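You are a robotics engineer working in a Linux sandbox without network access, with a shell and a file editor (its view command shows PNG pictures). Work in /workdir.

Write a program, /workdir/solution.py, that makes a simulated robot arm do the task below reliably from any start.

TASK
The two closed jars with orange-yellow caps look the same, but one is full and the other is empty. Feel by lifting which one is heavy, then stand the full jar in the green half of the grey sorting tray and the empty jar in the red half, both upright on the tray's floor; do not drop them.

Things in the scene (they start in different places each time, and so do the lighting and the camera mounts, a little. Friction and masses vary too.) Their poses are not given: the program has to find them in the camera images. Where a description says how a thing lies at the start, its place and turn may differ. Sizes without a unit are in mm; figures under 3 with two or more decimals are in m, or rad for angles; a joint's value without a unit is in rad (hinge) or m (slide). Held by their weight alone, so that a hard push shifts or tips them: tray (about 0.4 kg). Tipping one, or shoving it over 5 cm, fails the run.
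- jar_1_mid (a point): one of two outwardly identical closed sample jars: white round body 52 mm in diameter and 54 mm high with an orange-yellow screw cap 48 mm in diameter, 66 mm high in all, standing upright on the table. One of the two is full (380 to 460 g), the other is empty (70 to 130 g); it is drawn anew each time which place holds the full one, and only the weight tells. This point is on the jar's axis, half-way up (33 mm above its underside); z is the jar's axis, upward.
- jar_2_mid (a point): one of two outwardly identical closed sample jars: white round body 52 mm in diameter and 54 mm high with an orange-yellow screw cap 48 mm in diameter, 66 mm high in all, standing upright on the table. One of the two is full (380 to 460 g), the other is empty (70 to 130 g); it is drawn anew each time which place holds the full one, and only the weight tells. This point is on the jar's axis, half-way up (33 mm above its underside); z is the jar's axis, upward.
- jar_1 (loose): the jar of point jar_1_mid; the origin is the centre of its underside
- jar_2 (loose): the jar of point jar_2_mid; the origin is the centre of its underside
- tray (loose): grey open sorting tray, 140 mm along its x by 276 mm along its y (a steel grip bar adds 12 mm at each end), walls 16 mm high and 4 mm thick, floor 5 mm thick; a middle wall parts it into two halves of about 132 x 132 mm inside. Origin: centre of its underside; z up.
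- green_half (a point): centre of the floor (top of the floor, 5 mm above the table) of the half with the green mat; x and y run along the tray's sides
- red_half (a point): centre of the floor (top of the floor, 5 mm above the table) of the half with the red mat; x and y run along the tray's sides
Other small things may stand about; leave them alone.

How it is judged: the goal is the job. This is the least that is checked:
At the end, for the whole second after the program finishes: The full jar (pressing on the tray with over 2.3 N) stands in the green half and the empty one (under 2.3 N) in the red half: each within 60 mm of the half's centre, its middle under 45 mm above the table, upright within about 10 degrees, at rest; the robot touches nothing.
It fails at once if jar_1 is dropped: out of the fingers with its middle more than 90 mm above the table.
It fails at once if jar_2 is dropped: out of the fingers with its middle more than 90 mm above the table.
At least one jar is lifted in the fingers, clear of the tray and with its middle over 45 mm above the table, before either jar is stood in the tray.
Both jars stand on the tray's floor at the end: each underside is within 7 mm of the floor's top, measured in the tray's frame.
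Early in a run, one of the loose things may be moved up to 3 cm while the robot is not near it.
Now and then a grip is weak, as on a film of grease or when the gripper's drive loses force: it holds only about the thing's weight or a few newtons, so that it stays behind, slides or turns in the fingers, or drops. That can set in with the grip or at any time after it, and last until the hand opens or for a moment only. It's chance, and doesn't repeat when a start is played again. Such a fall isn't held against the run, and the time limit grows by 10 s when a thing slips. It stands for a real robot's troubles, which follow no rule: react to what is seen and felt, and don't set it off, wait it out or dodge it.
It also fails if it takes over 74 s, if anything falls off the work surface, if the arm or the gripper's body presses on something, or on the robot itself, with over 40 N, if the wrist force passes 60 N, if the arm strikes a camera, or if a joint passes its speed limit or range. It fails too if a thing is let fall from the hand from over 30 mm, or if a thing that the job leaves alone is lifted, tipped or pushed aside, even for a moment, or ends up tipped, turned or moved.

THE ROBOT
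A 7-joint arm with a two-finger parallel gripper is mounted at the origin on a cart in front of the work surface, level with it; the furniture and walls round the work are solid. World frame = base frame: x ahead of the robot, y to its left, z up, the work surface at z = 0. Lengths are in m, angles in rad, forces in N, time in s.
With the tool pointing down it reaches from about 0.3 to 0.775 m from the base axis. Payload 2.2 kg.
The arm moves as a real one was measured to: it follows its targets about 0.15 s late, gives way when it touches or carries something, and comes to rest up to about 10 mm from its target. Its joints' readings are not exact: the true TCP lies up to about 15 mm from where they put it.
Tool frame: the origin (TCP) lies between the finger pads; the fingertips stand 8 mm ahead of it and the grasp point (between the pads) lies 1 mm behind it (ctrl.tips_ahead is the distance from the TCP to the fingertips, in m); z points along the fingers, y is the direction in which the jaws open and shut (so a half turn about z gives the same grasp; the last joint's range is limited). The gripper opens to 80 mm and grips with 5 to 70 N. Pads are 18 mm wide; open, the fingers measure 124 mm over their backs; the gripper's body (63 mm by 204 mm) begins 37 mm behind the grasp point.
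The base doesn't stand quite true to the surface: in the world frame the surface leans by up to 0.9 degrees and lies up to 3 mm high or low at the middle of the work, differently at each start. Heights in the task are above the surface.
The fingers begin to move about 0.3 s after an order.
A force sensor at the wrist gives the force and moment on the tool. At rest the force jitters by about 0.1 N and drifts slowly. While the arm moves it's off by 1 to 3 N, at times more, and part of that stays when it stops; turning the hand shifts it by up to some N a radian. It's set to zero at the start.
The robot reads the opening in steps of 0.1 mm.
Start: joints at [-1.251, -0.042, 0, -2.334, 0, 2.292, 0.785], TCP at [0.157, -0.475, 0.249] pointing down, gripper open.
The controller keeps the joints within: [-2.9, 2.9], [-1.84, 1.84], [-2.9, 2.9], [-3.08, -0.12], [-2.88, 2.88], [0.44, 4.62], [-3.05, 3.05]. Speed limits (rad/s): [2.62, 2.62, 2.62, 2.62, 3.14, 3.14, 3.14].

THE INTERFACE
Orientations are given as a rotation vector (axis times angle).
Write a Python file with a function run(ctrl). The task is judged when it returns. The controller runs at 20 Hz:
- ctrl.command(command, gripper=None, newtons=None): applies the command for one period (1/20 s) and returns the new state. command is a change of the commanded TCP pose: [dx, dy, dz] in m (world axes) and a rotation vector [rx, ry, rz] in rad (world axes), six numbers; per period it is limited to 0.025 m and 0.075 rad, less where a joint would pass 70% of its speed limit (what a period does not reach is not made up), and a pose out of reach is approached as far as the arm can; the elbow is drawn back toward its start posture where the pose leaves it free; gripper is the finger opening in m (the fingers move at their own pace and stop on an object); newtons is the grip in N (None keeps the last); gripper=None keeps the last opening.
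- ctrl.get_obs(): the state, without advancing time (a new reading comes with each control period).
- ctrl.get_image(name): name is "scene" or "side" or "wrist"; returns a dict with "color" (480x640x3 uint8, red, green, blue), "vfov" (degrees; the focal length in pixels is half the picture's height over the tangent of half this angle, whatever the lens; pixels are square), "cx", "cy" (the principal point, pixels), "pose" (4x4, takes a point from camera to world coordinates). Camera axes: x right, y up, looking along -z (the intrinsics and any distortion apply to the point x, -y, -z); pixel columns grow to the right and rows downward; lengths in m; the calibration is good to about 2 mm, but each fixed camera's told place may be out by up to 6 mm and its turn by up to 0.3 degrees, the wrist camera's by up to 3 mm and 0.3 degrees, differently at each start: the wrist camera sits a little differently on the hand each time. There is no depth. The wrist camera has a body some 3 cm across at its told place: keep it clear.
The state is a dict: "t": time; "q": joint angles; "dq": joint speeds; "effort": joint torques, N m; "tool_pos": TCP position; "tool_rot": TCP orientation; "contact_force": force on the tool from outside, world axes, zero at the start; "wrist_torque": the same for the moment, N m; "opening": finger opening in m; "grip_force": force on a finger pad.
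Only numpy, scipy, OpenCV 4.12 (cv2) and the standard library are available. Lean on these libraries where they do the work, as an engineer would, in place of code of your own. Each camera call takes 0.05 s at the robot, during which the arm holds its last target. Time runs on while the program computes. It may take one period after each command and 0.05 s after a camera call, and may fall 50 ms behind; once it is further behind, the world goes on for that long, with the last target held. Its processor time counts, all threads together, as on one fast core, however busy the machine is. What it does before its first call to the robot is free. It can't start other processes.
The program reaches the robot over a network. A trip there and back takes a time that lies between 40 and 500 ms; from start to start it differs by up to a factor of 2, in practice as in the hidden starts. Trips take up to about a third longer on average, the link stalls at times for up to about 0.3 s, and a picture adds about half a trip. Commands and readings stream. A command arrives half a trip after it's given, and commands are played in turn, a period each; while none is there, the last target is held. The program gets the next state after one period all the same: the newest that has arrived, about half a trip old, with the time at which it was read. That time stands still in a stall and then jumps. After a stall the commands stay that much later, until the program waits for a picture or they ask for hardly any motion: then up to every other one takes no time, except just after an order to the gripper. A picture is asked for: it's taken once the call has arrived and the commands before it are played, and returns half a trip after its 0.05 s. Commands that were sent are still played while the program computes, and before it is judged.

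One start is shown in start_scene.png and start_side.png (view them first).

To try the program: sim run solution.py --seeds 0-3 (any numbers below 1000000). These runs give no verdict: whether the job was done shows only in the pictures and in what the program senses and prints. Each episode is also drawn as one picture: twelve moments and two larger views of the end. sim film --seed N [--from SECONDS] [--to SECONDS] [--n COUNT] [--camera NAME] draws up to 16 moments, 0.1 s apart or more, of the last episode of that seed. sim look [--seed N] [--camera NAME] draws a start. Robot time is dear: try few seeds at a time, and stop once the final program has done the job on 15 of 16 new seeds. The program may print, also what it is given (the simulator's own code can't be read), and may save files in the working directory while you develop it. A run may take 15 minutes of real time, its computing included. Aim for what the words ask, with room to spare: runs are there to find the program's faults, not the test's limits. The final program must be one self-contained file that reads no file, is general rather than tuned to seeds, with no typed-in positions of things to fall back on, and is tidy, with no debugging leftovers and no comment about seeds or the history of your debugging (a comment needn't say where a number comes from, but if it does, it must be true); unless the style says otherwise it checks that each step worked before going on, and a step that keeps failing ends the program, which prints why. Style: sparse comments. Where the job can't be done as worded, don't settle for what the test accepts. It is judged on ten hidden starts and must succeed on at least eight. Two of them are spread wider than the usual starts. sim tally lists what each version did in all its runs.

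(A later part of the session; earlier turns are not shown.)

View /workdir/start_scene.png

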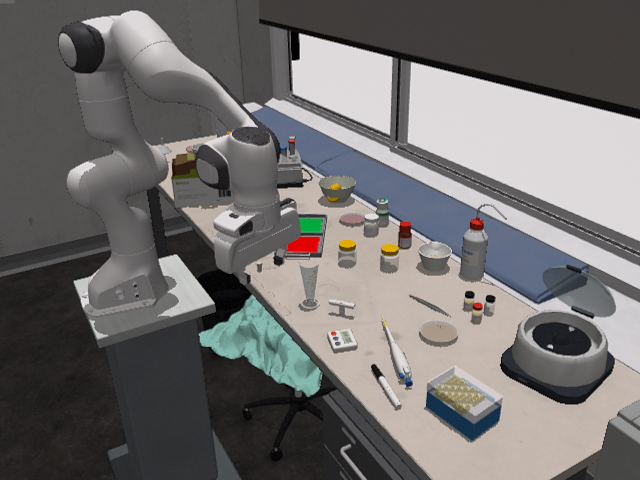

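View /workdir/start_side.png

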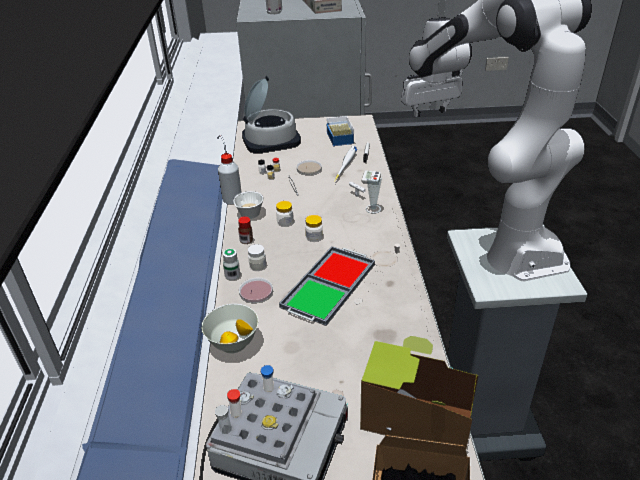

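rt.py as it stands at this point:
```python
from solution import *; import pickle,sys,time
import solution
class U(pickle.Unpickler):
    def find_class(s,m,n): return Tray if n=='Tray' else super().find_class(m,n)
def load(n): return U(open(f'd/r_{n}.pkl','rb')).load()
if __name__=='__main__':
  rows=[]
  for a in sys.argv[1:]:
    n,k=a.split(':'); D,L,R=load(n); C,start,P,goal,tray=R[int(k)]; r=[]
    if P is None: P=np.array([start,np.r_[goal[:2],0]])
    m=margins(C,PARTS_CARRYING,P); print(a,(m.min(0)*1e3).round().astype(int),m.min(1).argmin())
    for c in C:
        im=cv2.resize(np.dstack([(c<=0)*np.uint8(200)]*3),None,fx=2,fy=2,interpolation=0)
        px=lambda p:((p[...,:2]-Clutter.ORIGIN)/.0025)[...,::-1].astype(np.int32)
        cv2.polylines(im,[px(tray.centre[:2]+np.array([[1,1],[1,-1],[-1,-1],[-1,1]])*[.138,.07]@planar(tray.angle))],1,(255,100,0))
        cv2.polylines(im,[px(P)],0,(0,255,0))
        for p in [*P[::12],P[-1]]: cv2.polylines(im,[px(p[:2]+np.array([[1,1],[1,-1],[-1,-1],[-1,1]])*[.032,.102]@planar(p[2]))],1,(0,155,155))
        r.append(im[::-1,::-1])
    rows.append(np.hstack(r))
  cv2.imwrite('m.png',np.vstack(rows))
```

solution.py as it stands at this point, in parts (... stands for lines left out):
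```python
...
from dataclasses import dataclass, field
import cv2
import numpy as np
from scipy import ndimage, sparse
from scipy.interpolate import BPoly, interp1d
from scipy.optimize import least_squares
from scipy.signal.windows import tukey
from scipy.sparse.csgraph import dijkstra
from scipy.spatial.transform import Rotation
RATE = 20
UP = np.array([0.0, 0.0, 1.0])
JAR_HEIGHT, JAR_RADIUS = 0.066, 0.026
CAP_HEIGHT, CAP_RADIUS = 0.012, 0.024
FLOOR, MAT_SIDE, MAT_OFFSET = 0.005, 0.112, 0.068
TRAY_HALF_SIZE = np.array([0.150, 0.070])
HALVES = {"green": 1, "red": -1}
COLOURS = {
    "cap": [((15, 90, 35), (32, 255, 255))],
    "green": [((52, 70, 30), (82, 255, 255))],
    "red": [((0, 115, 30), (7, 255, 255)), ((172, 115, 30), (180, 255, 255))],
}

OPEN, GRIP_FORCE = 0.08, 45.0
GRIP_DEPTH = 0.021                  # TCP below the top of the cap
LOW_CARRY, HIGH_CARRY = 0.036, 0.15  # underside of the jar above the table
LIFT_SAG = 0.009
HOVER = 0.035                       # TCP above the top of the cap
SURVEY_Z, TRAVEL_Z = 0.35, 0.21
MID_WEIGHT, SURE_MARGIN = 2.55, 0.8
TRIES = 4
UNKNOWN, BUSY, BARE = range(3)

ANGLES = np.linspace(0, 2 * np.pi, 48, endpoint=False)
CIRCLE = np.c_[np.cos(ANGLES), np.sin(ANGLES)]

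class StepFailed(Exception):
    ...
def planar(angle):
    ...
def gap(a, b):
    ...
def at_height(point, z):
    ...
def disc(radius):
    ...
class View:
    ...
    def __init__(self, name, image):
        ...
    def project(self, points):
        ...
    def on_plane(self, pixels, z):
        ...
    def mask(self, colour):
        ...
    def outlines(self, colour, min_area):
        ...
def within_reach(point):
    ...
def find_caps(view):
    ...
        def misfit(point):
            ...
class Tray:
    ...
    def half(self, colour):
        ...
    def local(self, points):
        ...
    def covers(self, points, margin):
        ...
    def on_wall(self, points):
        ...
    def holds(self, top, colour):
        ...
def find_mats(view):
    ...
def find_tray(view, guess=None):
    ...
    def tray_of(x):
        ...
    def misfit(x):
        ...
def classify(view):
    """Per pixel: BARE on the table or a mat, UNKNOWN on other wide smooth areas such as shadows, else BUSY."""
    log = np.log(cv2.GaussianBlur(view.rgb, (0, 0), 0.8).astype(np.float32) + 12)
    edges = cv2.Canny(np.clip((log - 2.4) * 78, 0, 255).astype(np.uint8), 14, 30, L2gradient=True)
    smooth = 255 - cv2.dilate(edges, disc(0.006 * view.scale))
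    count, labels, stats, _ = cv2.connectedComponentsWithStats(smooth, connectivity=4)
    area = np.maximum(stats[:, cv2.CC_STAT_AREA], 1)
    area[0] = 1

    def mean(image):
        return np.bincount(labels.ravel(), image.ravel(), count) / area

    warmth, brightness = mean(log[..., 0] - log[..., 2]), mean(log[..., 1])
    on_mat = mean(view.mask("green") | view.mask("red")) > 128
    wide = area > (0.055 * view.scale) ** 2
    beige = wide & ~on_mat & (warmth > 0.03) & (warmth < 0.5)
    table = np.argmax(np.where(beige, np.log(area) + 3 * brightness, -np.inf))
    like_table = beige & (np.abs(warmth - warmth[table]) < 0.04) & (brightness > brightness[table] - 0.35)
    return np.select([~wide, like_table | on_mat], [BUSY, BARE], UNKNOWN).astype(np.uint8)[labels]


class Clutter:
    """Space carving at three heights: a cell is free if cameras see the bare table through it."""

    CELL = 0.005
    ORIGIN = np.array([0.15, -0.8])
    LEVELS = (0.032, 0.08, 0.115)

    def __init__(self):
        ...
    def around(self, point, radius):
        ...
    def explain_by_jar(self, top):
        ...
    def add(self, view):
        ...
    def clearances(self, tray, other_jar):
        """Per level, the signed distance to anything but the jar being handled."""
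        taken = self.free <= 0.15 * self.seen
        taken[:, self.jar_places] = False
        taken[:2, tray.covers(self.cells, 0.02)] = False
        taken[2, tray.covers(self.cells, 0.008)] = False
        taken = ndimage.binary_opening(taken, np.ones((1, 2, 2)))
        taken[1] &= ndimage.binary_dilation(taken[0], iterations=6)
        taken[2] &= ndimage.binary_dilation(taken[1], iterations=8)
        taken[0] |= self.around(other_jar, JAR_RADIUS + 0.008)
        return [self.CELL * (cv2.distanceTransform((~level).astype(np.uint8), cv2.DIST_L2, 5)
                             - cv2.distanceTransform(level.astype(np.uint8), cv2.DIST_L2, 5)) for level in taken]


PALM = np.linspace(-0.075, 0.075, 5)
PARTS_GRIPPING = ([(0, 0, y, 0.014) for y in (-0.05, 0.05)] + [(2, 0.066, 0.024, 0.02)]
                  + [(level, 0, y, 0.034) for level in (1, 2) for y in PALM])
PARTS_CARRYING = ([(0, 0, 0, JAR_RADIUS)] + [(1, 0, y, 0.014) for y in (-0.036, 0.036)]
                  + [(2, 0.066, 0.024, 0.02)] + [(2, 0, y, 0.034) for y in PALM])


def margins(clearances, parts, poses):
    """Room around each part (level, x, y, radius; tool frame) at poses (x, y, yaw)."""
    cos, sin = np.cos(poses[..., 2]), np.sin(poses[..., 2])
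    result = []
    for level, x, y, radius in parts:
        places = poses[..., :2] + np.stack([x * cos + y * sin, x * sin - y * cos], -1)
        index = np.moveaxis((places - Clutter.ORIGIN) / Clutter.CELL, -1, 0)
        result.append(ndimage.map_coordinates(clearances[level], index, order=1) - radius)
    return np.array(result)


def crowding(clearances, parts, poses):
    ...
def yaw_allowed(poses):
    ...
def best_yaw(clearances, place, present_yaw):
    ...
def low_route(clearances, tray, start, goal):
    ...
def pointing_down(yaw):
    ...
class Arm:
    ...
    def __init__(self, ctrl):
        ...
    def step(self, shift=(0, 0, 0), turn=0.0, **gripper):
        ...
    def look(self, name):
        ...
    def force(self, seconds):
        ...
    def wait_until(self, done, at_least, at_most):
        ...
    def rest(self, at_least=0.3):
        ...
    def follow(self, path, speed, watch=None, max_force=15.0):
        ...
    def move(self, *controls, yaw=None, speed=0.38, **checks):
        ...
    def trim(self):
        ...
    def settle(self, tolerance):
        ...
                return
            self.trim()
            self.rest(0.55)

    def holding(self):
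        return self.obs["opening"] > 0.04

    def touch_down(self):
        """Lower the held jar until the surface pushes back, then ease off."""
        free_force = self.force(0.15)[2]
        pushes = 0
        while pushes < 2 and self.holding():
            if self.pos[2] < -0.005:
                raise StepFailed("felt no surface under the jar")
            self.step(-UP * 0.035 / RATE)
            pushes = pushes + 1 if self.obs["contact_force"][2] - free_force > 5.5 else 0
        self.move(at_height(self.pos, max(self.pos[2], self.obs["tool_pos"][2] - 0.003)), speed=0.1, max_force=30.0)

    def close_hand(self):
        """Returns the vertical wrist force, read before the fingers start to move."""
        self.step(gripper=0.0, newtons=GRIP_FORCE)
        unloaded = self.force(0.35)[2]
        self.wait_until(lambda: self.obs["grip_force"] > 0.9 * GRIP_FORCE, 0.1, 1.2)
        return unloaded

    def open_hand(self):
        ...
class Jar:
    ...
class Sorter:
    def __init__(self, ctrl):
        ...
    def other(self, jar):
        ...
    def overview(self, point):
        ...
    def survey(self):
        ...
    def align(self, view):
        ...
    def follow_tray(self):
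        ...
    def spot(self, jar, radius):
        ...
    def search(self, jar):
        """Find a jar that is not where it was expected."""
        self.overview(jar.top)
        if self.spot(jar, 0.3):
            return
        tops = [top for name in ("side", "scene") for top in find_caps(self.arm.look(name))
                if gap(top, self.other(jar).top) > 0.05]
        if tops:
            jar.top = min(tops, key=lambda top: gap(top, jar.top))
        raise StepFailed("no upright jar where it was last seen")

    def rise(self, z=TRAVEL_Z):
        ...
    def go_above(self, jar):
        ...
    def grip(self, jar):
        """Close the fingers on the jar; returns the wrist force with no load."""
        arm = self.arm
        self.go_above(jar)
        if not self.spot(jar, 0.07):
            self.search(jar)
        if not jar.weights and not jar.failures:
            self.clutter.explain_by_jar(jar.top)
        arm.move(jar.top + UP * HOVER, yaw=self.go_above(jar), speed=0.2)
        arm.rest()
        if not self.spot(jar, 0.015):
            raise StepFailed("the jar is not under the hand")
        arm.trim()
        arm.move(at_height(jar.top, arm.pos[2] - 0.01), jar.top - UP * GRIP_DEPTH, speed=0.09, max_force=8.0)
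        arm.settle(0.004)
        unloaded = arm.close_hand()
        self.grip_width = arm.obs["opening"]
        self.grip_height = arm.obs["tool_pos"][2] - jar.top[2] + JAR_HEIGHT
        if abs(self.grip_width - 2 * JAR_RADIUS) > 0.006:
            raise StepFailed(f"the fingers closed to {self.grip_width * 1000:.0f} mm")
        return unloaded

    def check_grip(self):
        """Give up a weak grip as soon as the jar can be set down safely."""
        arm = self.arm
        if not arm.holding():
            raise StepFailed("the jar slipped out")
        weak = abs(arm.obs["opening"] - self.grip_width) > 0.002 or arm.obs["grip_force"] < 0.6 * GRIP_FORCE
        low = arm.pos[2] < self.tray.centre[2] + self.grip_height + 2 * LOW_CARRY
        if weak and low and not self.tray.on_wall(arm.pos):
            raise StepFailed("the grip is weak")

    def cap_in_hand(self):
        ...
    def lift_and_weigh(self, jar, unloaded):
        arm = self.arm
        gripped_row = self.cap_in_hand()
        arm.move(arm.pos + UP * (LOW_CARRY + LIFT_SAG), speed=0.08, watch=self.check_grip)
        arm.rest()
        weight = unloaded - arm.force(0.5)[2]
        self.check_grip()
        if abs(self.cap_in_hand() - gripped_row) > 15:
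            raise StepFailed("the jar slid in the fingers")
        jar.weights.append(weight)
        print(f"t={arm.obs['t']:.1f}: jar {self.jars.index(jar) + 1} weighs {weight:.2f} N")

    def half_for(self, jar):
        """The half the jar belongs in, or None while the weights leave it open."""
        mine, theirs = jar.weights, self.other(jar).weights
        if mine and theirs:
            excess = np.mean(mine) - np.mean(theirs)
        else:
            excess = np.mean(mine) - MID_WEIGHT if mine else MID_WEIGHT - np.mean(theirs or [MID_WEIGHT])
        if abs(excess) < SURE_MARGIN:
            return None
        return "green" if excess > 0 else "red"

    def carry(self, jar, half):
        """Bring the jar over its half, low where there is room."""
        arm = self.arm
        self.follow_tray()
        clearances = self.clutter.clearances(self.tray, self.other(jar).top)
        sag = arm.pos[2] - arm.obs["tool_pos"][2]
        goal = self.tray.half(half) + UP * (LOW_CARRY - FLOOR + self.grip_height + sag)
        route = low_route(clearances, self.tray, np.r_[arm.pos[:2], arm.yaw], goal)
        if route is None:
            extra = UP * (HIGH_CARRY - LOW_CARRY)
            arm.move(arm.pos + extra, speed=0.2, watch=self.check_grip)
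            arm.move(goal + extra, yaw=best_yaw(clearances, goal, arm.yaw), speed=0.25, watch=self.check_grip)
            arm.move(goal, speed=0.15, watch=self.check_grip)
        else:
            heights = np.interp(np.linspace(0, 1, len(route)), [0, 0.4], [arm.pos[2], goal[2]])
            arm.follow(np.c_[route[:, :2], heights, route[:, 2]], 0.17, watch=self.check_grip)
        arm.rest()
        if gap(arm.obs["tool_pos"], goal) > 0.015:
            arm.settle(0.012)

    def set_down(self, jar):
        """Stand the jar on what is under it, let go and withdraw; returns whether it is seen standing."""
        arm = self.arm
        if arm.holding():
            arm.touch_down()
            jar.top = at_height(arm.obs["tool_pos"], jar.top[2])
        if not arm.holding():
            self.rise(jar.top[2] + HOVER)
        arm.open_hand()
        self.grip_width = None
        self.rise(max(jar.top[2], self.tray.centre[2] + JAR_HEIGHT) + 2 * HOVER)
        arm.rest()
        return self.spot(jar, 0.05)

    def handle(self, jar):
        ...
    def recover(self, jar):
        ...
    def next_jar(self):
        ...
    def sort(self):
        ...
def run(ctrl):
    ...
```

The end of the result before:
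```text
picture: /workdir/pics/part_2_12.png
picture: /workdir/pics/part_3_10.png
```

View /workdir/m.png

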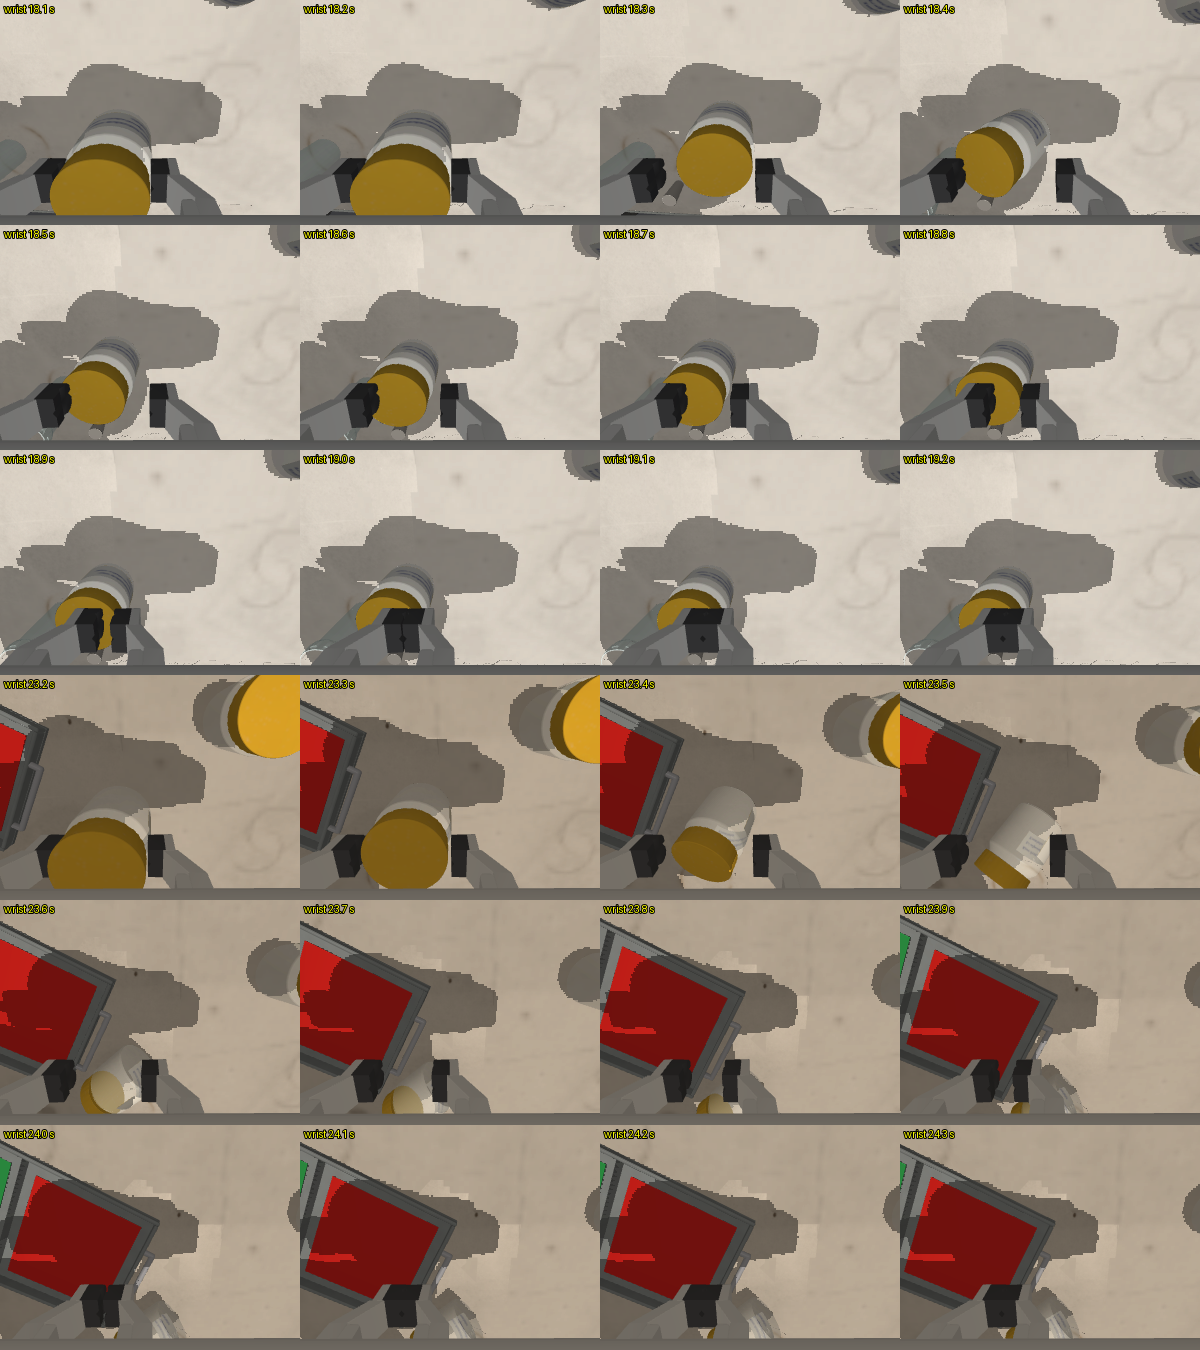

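```bash
cd /workdir; cat > t3.py <<'E'
from rt import *
for n in (59442,57516,61434,60947,59327,61644):
    D,L,R=load(n); cz=D[0][2]['tool_pos'][2]+np.cumsum([l[0][2] for l in L]); mz=np.array([l[2]['tool_pos'][2] for l in L]); op=np.array([l[2]['grip_force'] for l in L])
    v=np.array([np.hypot(*l[0][:2]) for l in L]); F=np.array([l[2]['contact_force'][2] for l in L])
    lab,k=ndimage.label((op>40)&(ndimage.maximum_filter1d(v,7)>.002))
    for i in range(1,k+1):
        j=np.where(lab==i)[0]
        if len(j)>25: print(n,round(F[j].mean(),1),((mz-cz)[j[::5]]*1e3).round().astype(int))
E
python3 t3.py
cat > t4.py <<'E'
from rt import *
rows=[]
for n in (59442,57516,61434,60947,59327,61644):
    D,L,R=load(n); r=[]
    V=[View(*d[:2]) for d in D]; s=Sorter.__new__(Sorter); s.tray=find_tray(V[4]); s.jars=[Jar(min(find_caps(V[i]),key=lambda p:gap(p,D[i][2]['tool_pos']))) for i in(2,3)]
    for i in(0,6): s.align(V[i])
    Clutter.LEVELS=(.008,.016,.032); c=Clutter()
    for i in (0,2,3,4,6,7): c.add(V[i])
    t=ndimage.binary_opening(c.free<=.15*c.seen,np.ones((1,2,2)))
    rows.append(np.hstack([x[::-1,::-1] for x in t]).astype(np.uint8)*200)
cv2.imwrite('m.png',cv2.resize(np.vstack(rows),None,fx=2,fy=2,interpolation=0))
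E
python3 t4.py
```

View /workdir/m.png

```text
59442 -4.4 [ -9 -10 -11 -15 -11 -10 -10  -9  -9  -4  -1  -2]
59442 -1.1 [-5 -4 -4 -5 -8 -6 -7 -7 -7 -7 -6 -6 -6 -5 -1]
57516 -1.0 [-5 -6 -7 -6 -1  5]
57516 -4.2 [-10 -11 -13 -14 -10 -11 -10 -12 -10 -10 -10 -10  -9  -2   0  -1  -2  -2
  -2  -4]
61434 -4.0 [ -9  -9  -9  -9  -9 -10  -8  -1  -4 -15 -10]
61434 -1.1 [-5 -4 -8 -7 -7 -6 -8 -7 -7 -7 -6 -7 -7 -5 -8]
60947 -4.4 [-9 -8 -5  2  0 -3  0  0 -2 -2]
60947 -1.2 [-5 -3 -8 -9 -8 -8 -7 -7 -7 -6 -6 -6 -3  4]
59327 -0.6 [-5 -5 -2  6  3  1  0  2  4  5  4  4]
59327 -3.5 [ -9  -8 -10 -11 -10  -9 -10 -10  -9  -9  -8  -4  -2   1]
61644 -1.4 [-6 -4 -1  4  0 -1  2]
61644 -4.0 [ -9  -9 -13 -12 -13 -12]
61644 -4.0 [ -9  -9 -10 -11  -9 -10 -10  -9]
```

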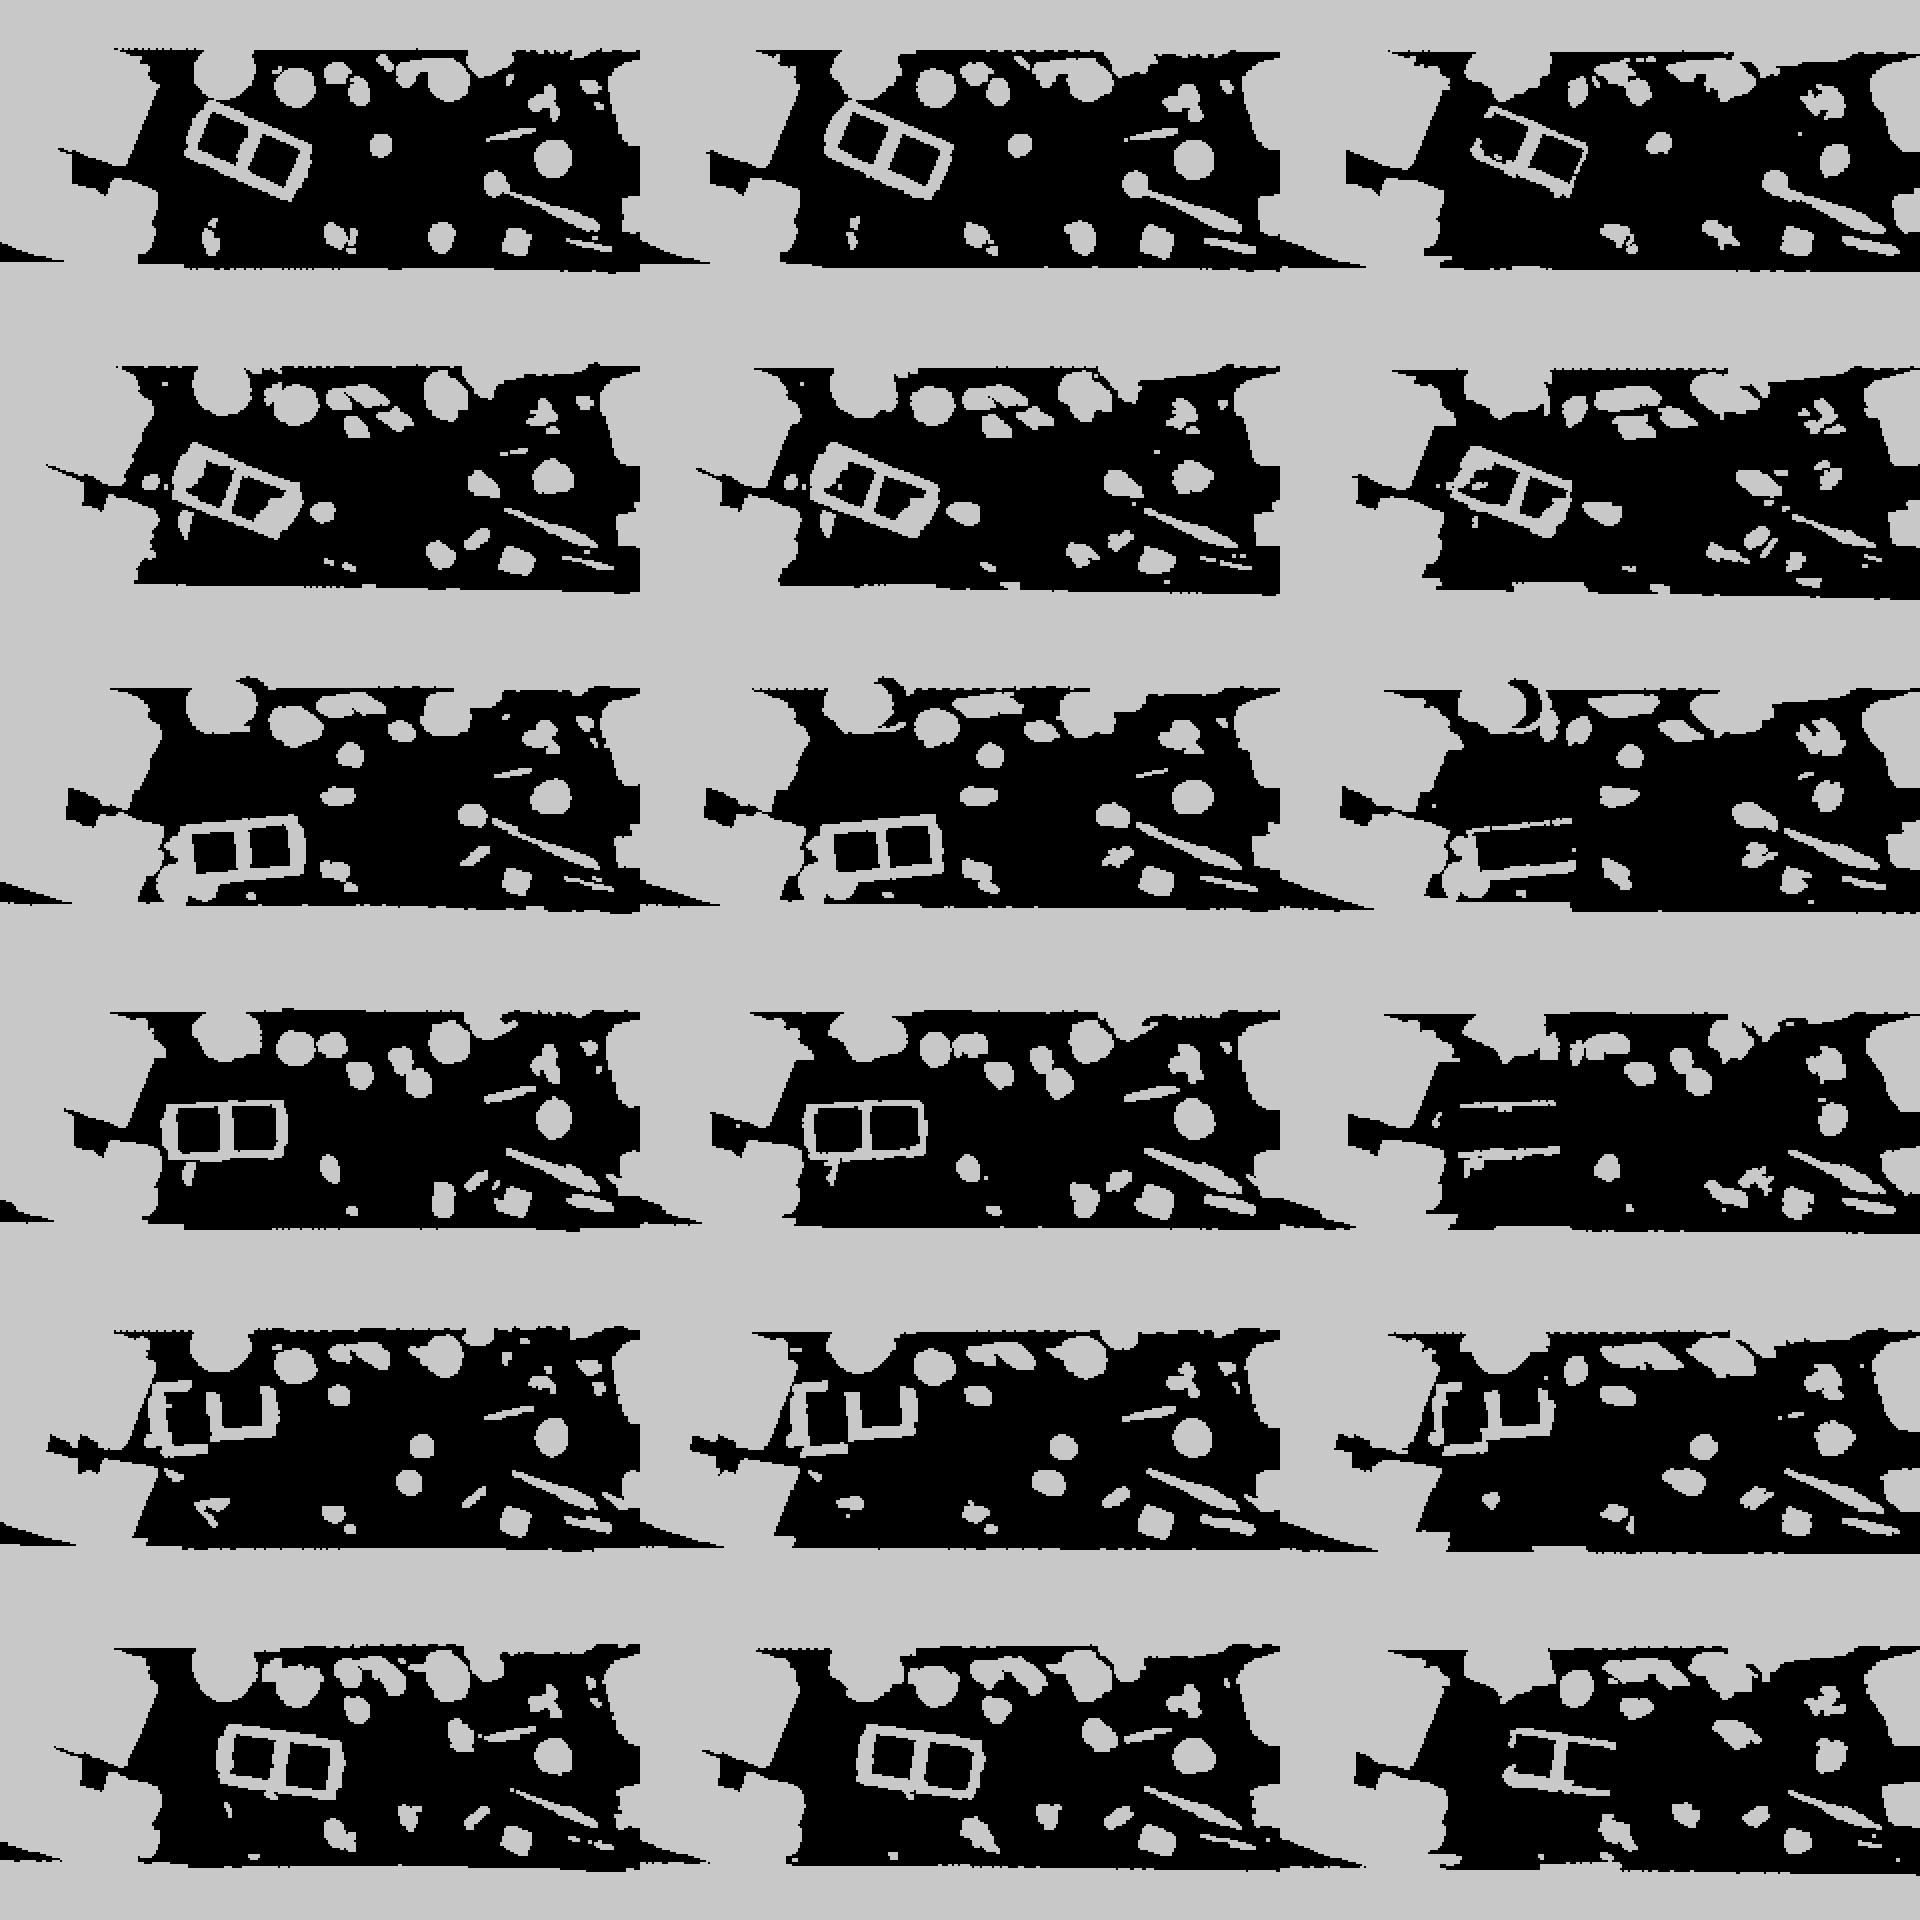

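```bash
cd /workdir; cat > e3.py <<'E'
exec(open('ed.py').read())
between("OPEN, GRIP_FORCE","MID_WEIGHT",'''OPEN, GRIP_FORCE = 0.08, 45.0
GRIP_DEPTH, HOVER = 0.021, 0.035  # TCP below and above the top of the cap
OVER_TABLE, OVER_TRAY, OVER_CLUTTER = 0.024, 0.033, 0.15  # carried jar's underside above the table
LIFT_SAG = 0.01
SURVEY_Z, TRAVEL_Z = 0.35, 0.21
''')
rep("at three heights","at a few heights")
rep("LEVELS = (0.032, 0.08, 0.115)","LEVELS = (0.012, 0.042, 0.078, 0.1)")
between("        taken[:2, tray.covers","        return [self.CELL",'''        taken[:3, tray.covers(self.cells, 0.02)] = False
        taken[3, tray.covers(self.cells, 0.008)] = False
        taken = ndimage.binary_opening(taken, np.ones((1, 2, 2)))
        for i in range(1, len(taken)):  # nothing floats
            taken[i] &= ndimage.binary_dilation(taken[i - 1], iterations=5)
        taken[:2] |= self.around(other_jar, JAR_RADIUS + 0.005)
''')
between("PARTS_GRIPPING = ","def margins",'''CAMERA = (3, 0.066, 0.024, 0.02)
PARTS_GRIPPING = ([CAMERA] + [(1, 0, y, 0.014) for y in (-0.05, 0.05)]
                  + [(level, 0, y, 0.034) for level in (2, 3) for y in PALM])
PARTS_CARRYING = ([CAMERA, (0, 0, 0, JAR_RADIUS)] + [(1, 0, y, 0.016) for y in (-0.032, 0.032)]
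                  + [(3, 0, y, 0.034) for y in PALM])


''')
between("    def touch_down","    def close_hand",'''    def touch_down(self, expected_z):
        """Lower the held jar until the surface pushes back or, with a weak grip, must have been met."""
        free_force = self.force(0.15)[2]
        pushes = 0
        while pushes < 2 and self.holding():
            if self.pos[2] < expected_z - 0.016:
                self.rest()
                break
            self.step(-UP * 0.035 / RATE)
            pushes = pushes + 1 if self.obs["contact_force"][2] - free_force > 5.5 else 0
        self.move(at_height(self.pos, max(self.pos[2], self.obs["tool_pos"][2] - 0.003)), speed=0.1, max_force=30.0)

''')
rep("            arm.touch_down()\n","            surface = self.tray.centre[2] if self.tray.covers(arm.pos, 0) else jar.top[2] - JAR_HEIGHT\n            arm.touch_down(surface + self.grip_height)\n")
rep("2 * LOW_CARRY","2 * OVER_TRAY")
rep("(LOW_CARRY + LIFT_SAG)","(OVER_TABLE + LIFT_SAG)")
between("        sag = arm.pos[2]","        arm.rest()\n        if gap(",'''        hang = self.grip_height + arm.pos[2] - arm.obs["tool_pos"][2]  # includes the arm's sag under the load
        goal = self.tray.half(half) + UP * (OVER_TRAY - FLOOR + hang)
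        route = low_route(clearances, self.tray, np.r_[arm.pos[:2], arm.yaw], goal)
        if route is None:
            high = goal + UP * (OVER_CLUTTER - OVER_TRAY)
            arm.move(at_height(arm.pos, high[2]), speed=0.2, watch=self.check_grip)
            arm.move(high, yaw=best_yaw(clearances, goal, arm.yaw), speed=0.25, watch=self.check_grip)
            arm.move(goal, speed=0.15, watch=self.check_grip)
        else:
            nearness = np.mean([self.tray.covers(route, margin) for margin in np.linspace(0.06, 0.12, 7)], axis=0)
            start_z = jar.top[2] - JAR_HEIGHT + OVER_TABLE + hang
            heights = start_z + (goal[2] - start_z) * np.maximum.accumulate(nearness)
            path = np.r_[[[*arm.pos, arm.yaw]], np.c_[route[:, :2], heights, route[:, 2]]]
            arm.follow(path, 0.14, watch=self.check_grip)
''')
rep("return self.spot(jar, 0.05)","return self.spot(jar, 0.08)")
rep('"no upright jar where it was last seen"','"the jar is not seen standing; it may have fallen over"')
save()
E
python3 e3.py; sed -i 's/for c in C:/for c in (C[0],C[1],C[-1]):/' rt.py
cat solution.py wrap.py > dev.py; sim run dev.py --seeds 14-21 | grep -v -e '  row' -e picture
```

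```text
seed 14: ran (42.52 s, 0.11 s of it while the program computed)
  peaks (forces smoothed over 0.04 s; joint_speed as a share of its limit): {'wrist_N': 16.53, 'joint_speed': 0.44}
  printed:
      spot 8.4 True [ 0.4365 -0.1414  0.0712] [-234.  -19.] dz -2.7
      spot 9.8 True [ 0.4368 -0.1391  0.0707] [-232.  -19.] dz -3.2
    t=13.9: jar 2 weighs 4.56 N
    route ('low', 58, array([0., 0.]))
      spot 21.9 True [0.4657 0.1555 0.0742] [64. -2.] dz 0.2
      spot 25.0 True [ 0.5603 -0.3376  0.0762] [-409. -171.] dz 2.3
      spot 27.1 True [ 0.561  -0.3358  0.0752] [-407. -172.] dz 1.2
    t=32.2: jar 1 weighs 0.94 N
    route ('low', 55, array([0., 0.]))
      spot 40.5 True [0.4474 0.0197 0.0733] [-74.  -4.] dz -0.6
    done: 0.94 N jar in the red half, 4.56 N jar in the green half
    d/r_60633.pkl
seed 15: ran (39.57 s, 0.05 s of it while the program computed)
  peaks (forces smoothed over 0.04 s; joint_speed as a share of its limit): {'wrist_N': 13.69, 'joint_speed': 0.31}
  printed:
      spot 7.8 True [ 0.4777 -0.0792  0.0692] [-235.   31.] dz -8.6
      spot 9.5 True [ 0.4786 -0.0771  0.0701] [-233.   30.] dz -7.7
    t=13.6: jar 2 weighs 4.47 N
    route ('low', 45, array([-0.1, -0.1]))
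      spot 20.6 True [0.5515 0.2159 0.0792] [68.  2.] dz 1.4
      spot 23.2 True [ 0.5071 -0.2459  0.0683] [-395.  -23.] dz -9.5
      spot 25.4 True [ 0.5084 -0.2447  0.0694] [-394.  -24.] dz -8.4
    t=29.9: jar 1 weighs 0.74 N
    route ('low', 38, array([-0.1, -0.1]))
      spot 37.7 True [0.5338 0.0786 0.0767] [-71.  -1.] dz -1.1
    done: 0.74 N jar in the red half, 4.47 N jar in the green half
    d/r_61024.pkl
seed 16: ran (36.52 s)
  peaks (forces smoothed over 0.04 s; joint_speed as a share of its limit): {'wrist_N': 13.09, 'joint_speed': 0.34}
  printed:
      spot 7.8 True [ 0.4567 -0.1092  0.0754] [-267.  -45.] dz -2.7
      spot 9.2 True [ 0.4572 -0.107   0.0752] [-265.  -44.] dz -3.0
    t=13.2: jar 2 weighs 1.63 N
    route ('low', 0, array([-1. , -0.6]))
      spot 19.4 True [0.4995 0.0893 0.0781] [-69.  -1.] dz -0.0
      spot 21.5 True [ 0.4752 -0.1626  0.0763] [-308.  -84.] dz -1.9
      spot 23.2 True [ 0.4759 -0.1608  0.076 ] [-306.  -84.] dz -2.2
    t=27.1: jar 1 weighs 4.24 N
    route ('low', 15, array([-0.6, -0.4]))
      spot 34.7 True [0.5554 0.2091 0.0788] [63. -2.] dz 0.7
    done: 4.24 N jar in the green half, 1.63 N jar in the red half
    d/r_61650.pkl
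seed 17: ran (43.57 s, 0.1 s of it while the program computed)
  peaks (forces smoothed over 0.04 s; joint_speed as a share of its limit): {'wrist_N': 9.79, 'joint_speed': 0.44}
  printed:
      spot 9.3 True [ 0.3759 -0.2277  0.0723] [-441.  200.] dz -10.5
      spot 11.7 True [ 0.3769 -0.2251  0.0713] [-438.  199.] dz -11.4
    t=15.6: jar 2 weighs 4.64 N
    route ('low', 27, array([-0.1, -0.1]))
      spot 24.8 True [0.5885 0.2676 0.0847] [60.  1.] dz 2.0
      spot 27.6 True [ 0.5573 -0.2815  0.0746] [-490.   17.] dz -8.1
      spot 29.3 True [ 0.5582 -0.2793  0.0738] [-488.   16.] dz -9.0
    t=33.9: jar 1 weighs 1.24 N
    route ('low', 36, array([-0.1, -0.5]))
      spot 41.8 True [0.5858 0.1345 0.0818] [-73.  -0.] dz -0.9
    done: 1.24 N jar in the red half, 4.64 N jar in the green half
    d/r_58709.pkl
seed 18: ran (41.69 s)
  peaks (forces smoothed over 0.04 s; joint_speed as a share of its limit): {'wrist_N': 13.75, 'joint_speed': 0.25}
  printed:
      spot 8.5 True [ 0.5428 -0.2237  0.0774] [-302.  -19.] dz -3.8
      spot 9.9 True [ 0.5433 -0.2214  0.0765] [-299.  -19.] dz -4.7
    t=13.9: jar 2 weighs 4.40 N
    route ('low', 36, array([0., 0.]))
      spot 21.5 True [0.5812 0.1403 0.0821] [64. -0.] dz 0.9
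      spot 24.4 True [ 0.4897 -0.3905  0.0767] [-474.    7.] dz -4.5
      spot 26.5 True [ 0.4908 -0.389   0.076 ] [-473.    6.] dz -5.3
    t=31.0: jar 1 weighs 1.09 N
    route ('low', 46, array([0., 0.]))
      spot 39.8 True [0.5609 0.0031 0.0808] [-75.  -2.] dz -0.4
    done: 1.09 N jar in the red half, 4.40 N jar in the green half
    d/r_57247.pkl
seed 19: ran (45.4 s, 0.1 s of it while the program computed)
  peaks (forces smoothed over 0.04 s; joint_speed as a share of its limit): {'wrist_N': 14.49, 'joint_speed': 0.4}
  printed:
      spot 9.7 True [ 0.5591 -0.2305  0.072 ] [-443.  -39.] dz -3.6
      spot 12.1 True [ 0.5594 -0.2282  0.072 ] [-441.  -40.] dz -3.6
    t=16.2: jar 2 weighs 4.13 N
    route ('low', 33, array([-1.7, -1.1]))
      spot 25.7 True [0.4836 0.2695 0.0785] [61.  0.] dz 2.9
      spot 28.8 True [ 0.614  -0.3046  0.0722] [-521.  -89.] dz -3.5
      spot 30.3 True [ 0.6144 -0.303   0.0728] [-519.  -90.] dz -2.9
    t=34.3: jar 1 weighs 1.18 N
    route ('low', 35, array([-0.4, -0.4]))
      spot 43.4 True [0.4958 0.1355 0.0767] [-73.  -2.] dz 1.1
    done: 1.18 N jar in the red half, 4.13 N jar in the green half
    d/r_57950.pkl
seed 20: ran (45.47 s, 0.11 s of it while the program computed)
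  peaks (forces smoothed over 0.04 s; joint_speed as a share of its limit): {'wrist_N': 18.86, 'joint_speed': 0.48}
  printed:
      spot 9.5 True [ 0.4772 -0.2587  0.0755] [-417.  -48.] dz 0.5
      spot 11.0 True [ 0.4784 -0.2564  0.0752] [-415.  -49.] dz 0.2
    t=15.1: jar 2 weighs 3.63 N
    route ('low', 26, array([ 0.7, -0.3]))
      spot 24.0 True [0.5155 0.2218 0.0754] [62.  1.] dz 0.4
      spot 26.9 True [ 0.6318 -0.2847  0.0797] [-416. -204.] dz 4.7
      spot 28.3 True [ 0.6327 -0.2831  0.0786] [-414. -205.] dz 3.5
    t=33.3: jar 1 weighs 0.89 N
    route ('low', 7, array([-0.4,  0.4]))
      spot 43.3 True [0.4968 0.0876 0.0755] [-74.  -4.] dz 0.5
    done: 0.89 N jar in the red half, 3.63 N jar in the green half
    d/r_58959.pkl
seed 21: ran (47.05 s, 0.15 s of it while the program computed)
  peaks (forces smoothed over 0.04 s; joint_speed as a share of its limit): {'wrist_N': 14.15, 'joint_speed': 0.39}
  printed:
      spot 8.9 True [ 0.596  -0.1367  0.0727] [-318. -127.] dz -3.6
      spot 10.2 True [ 0.5964 -0.1342  0.0736] [-315. -127.] dz -2.7
    t=16.0: jar 2 weighs 3.76 N
    route ('low', 42, array([0.4, 1.4]))
      spot 25.8 True [0.4687 0.2443 0.0768] [62.  4.] dz 0.5
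      spot 28.9 True [ 0.6688 -0.33    0.077 ] [-511. -200.] dz 0.6
      spot 31.6 True [ 0.6695 -0.3281  0.0758] [-509. -201.] dz -0.5
    t=36.2: jar 1 weighs 1.17 N
    route ('low', 11, array([-0., -0.]))
      spot 45.1 True [0.4756 0.108  0.076 ] [-74.  -4.] dz -0.3
    done: 1.17 N jar in the red half, 3.76 N jar in the green half
    d/r_61217.pkl
8 run
```

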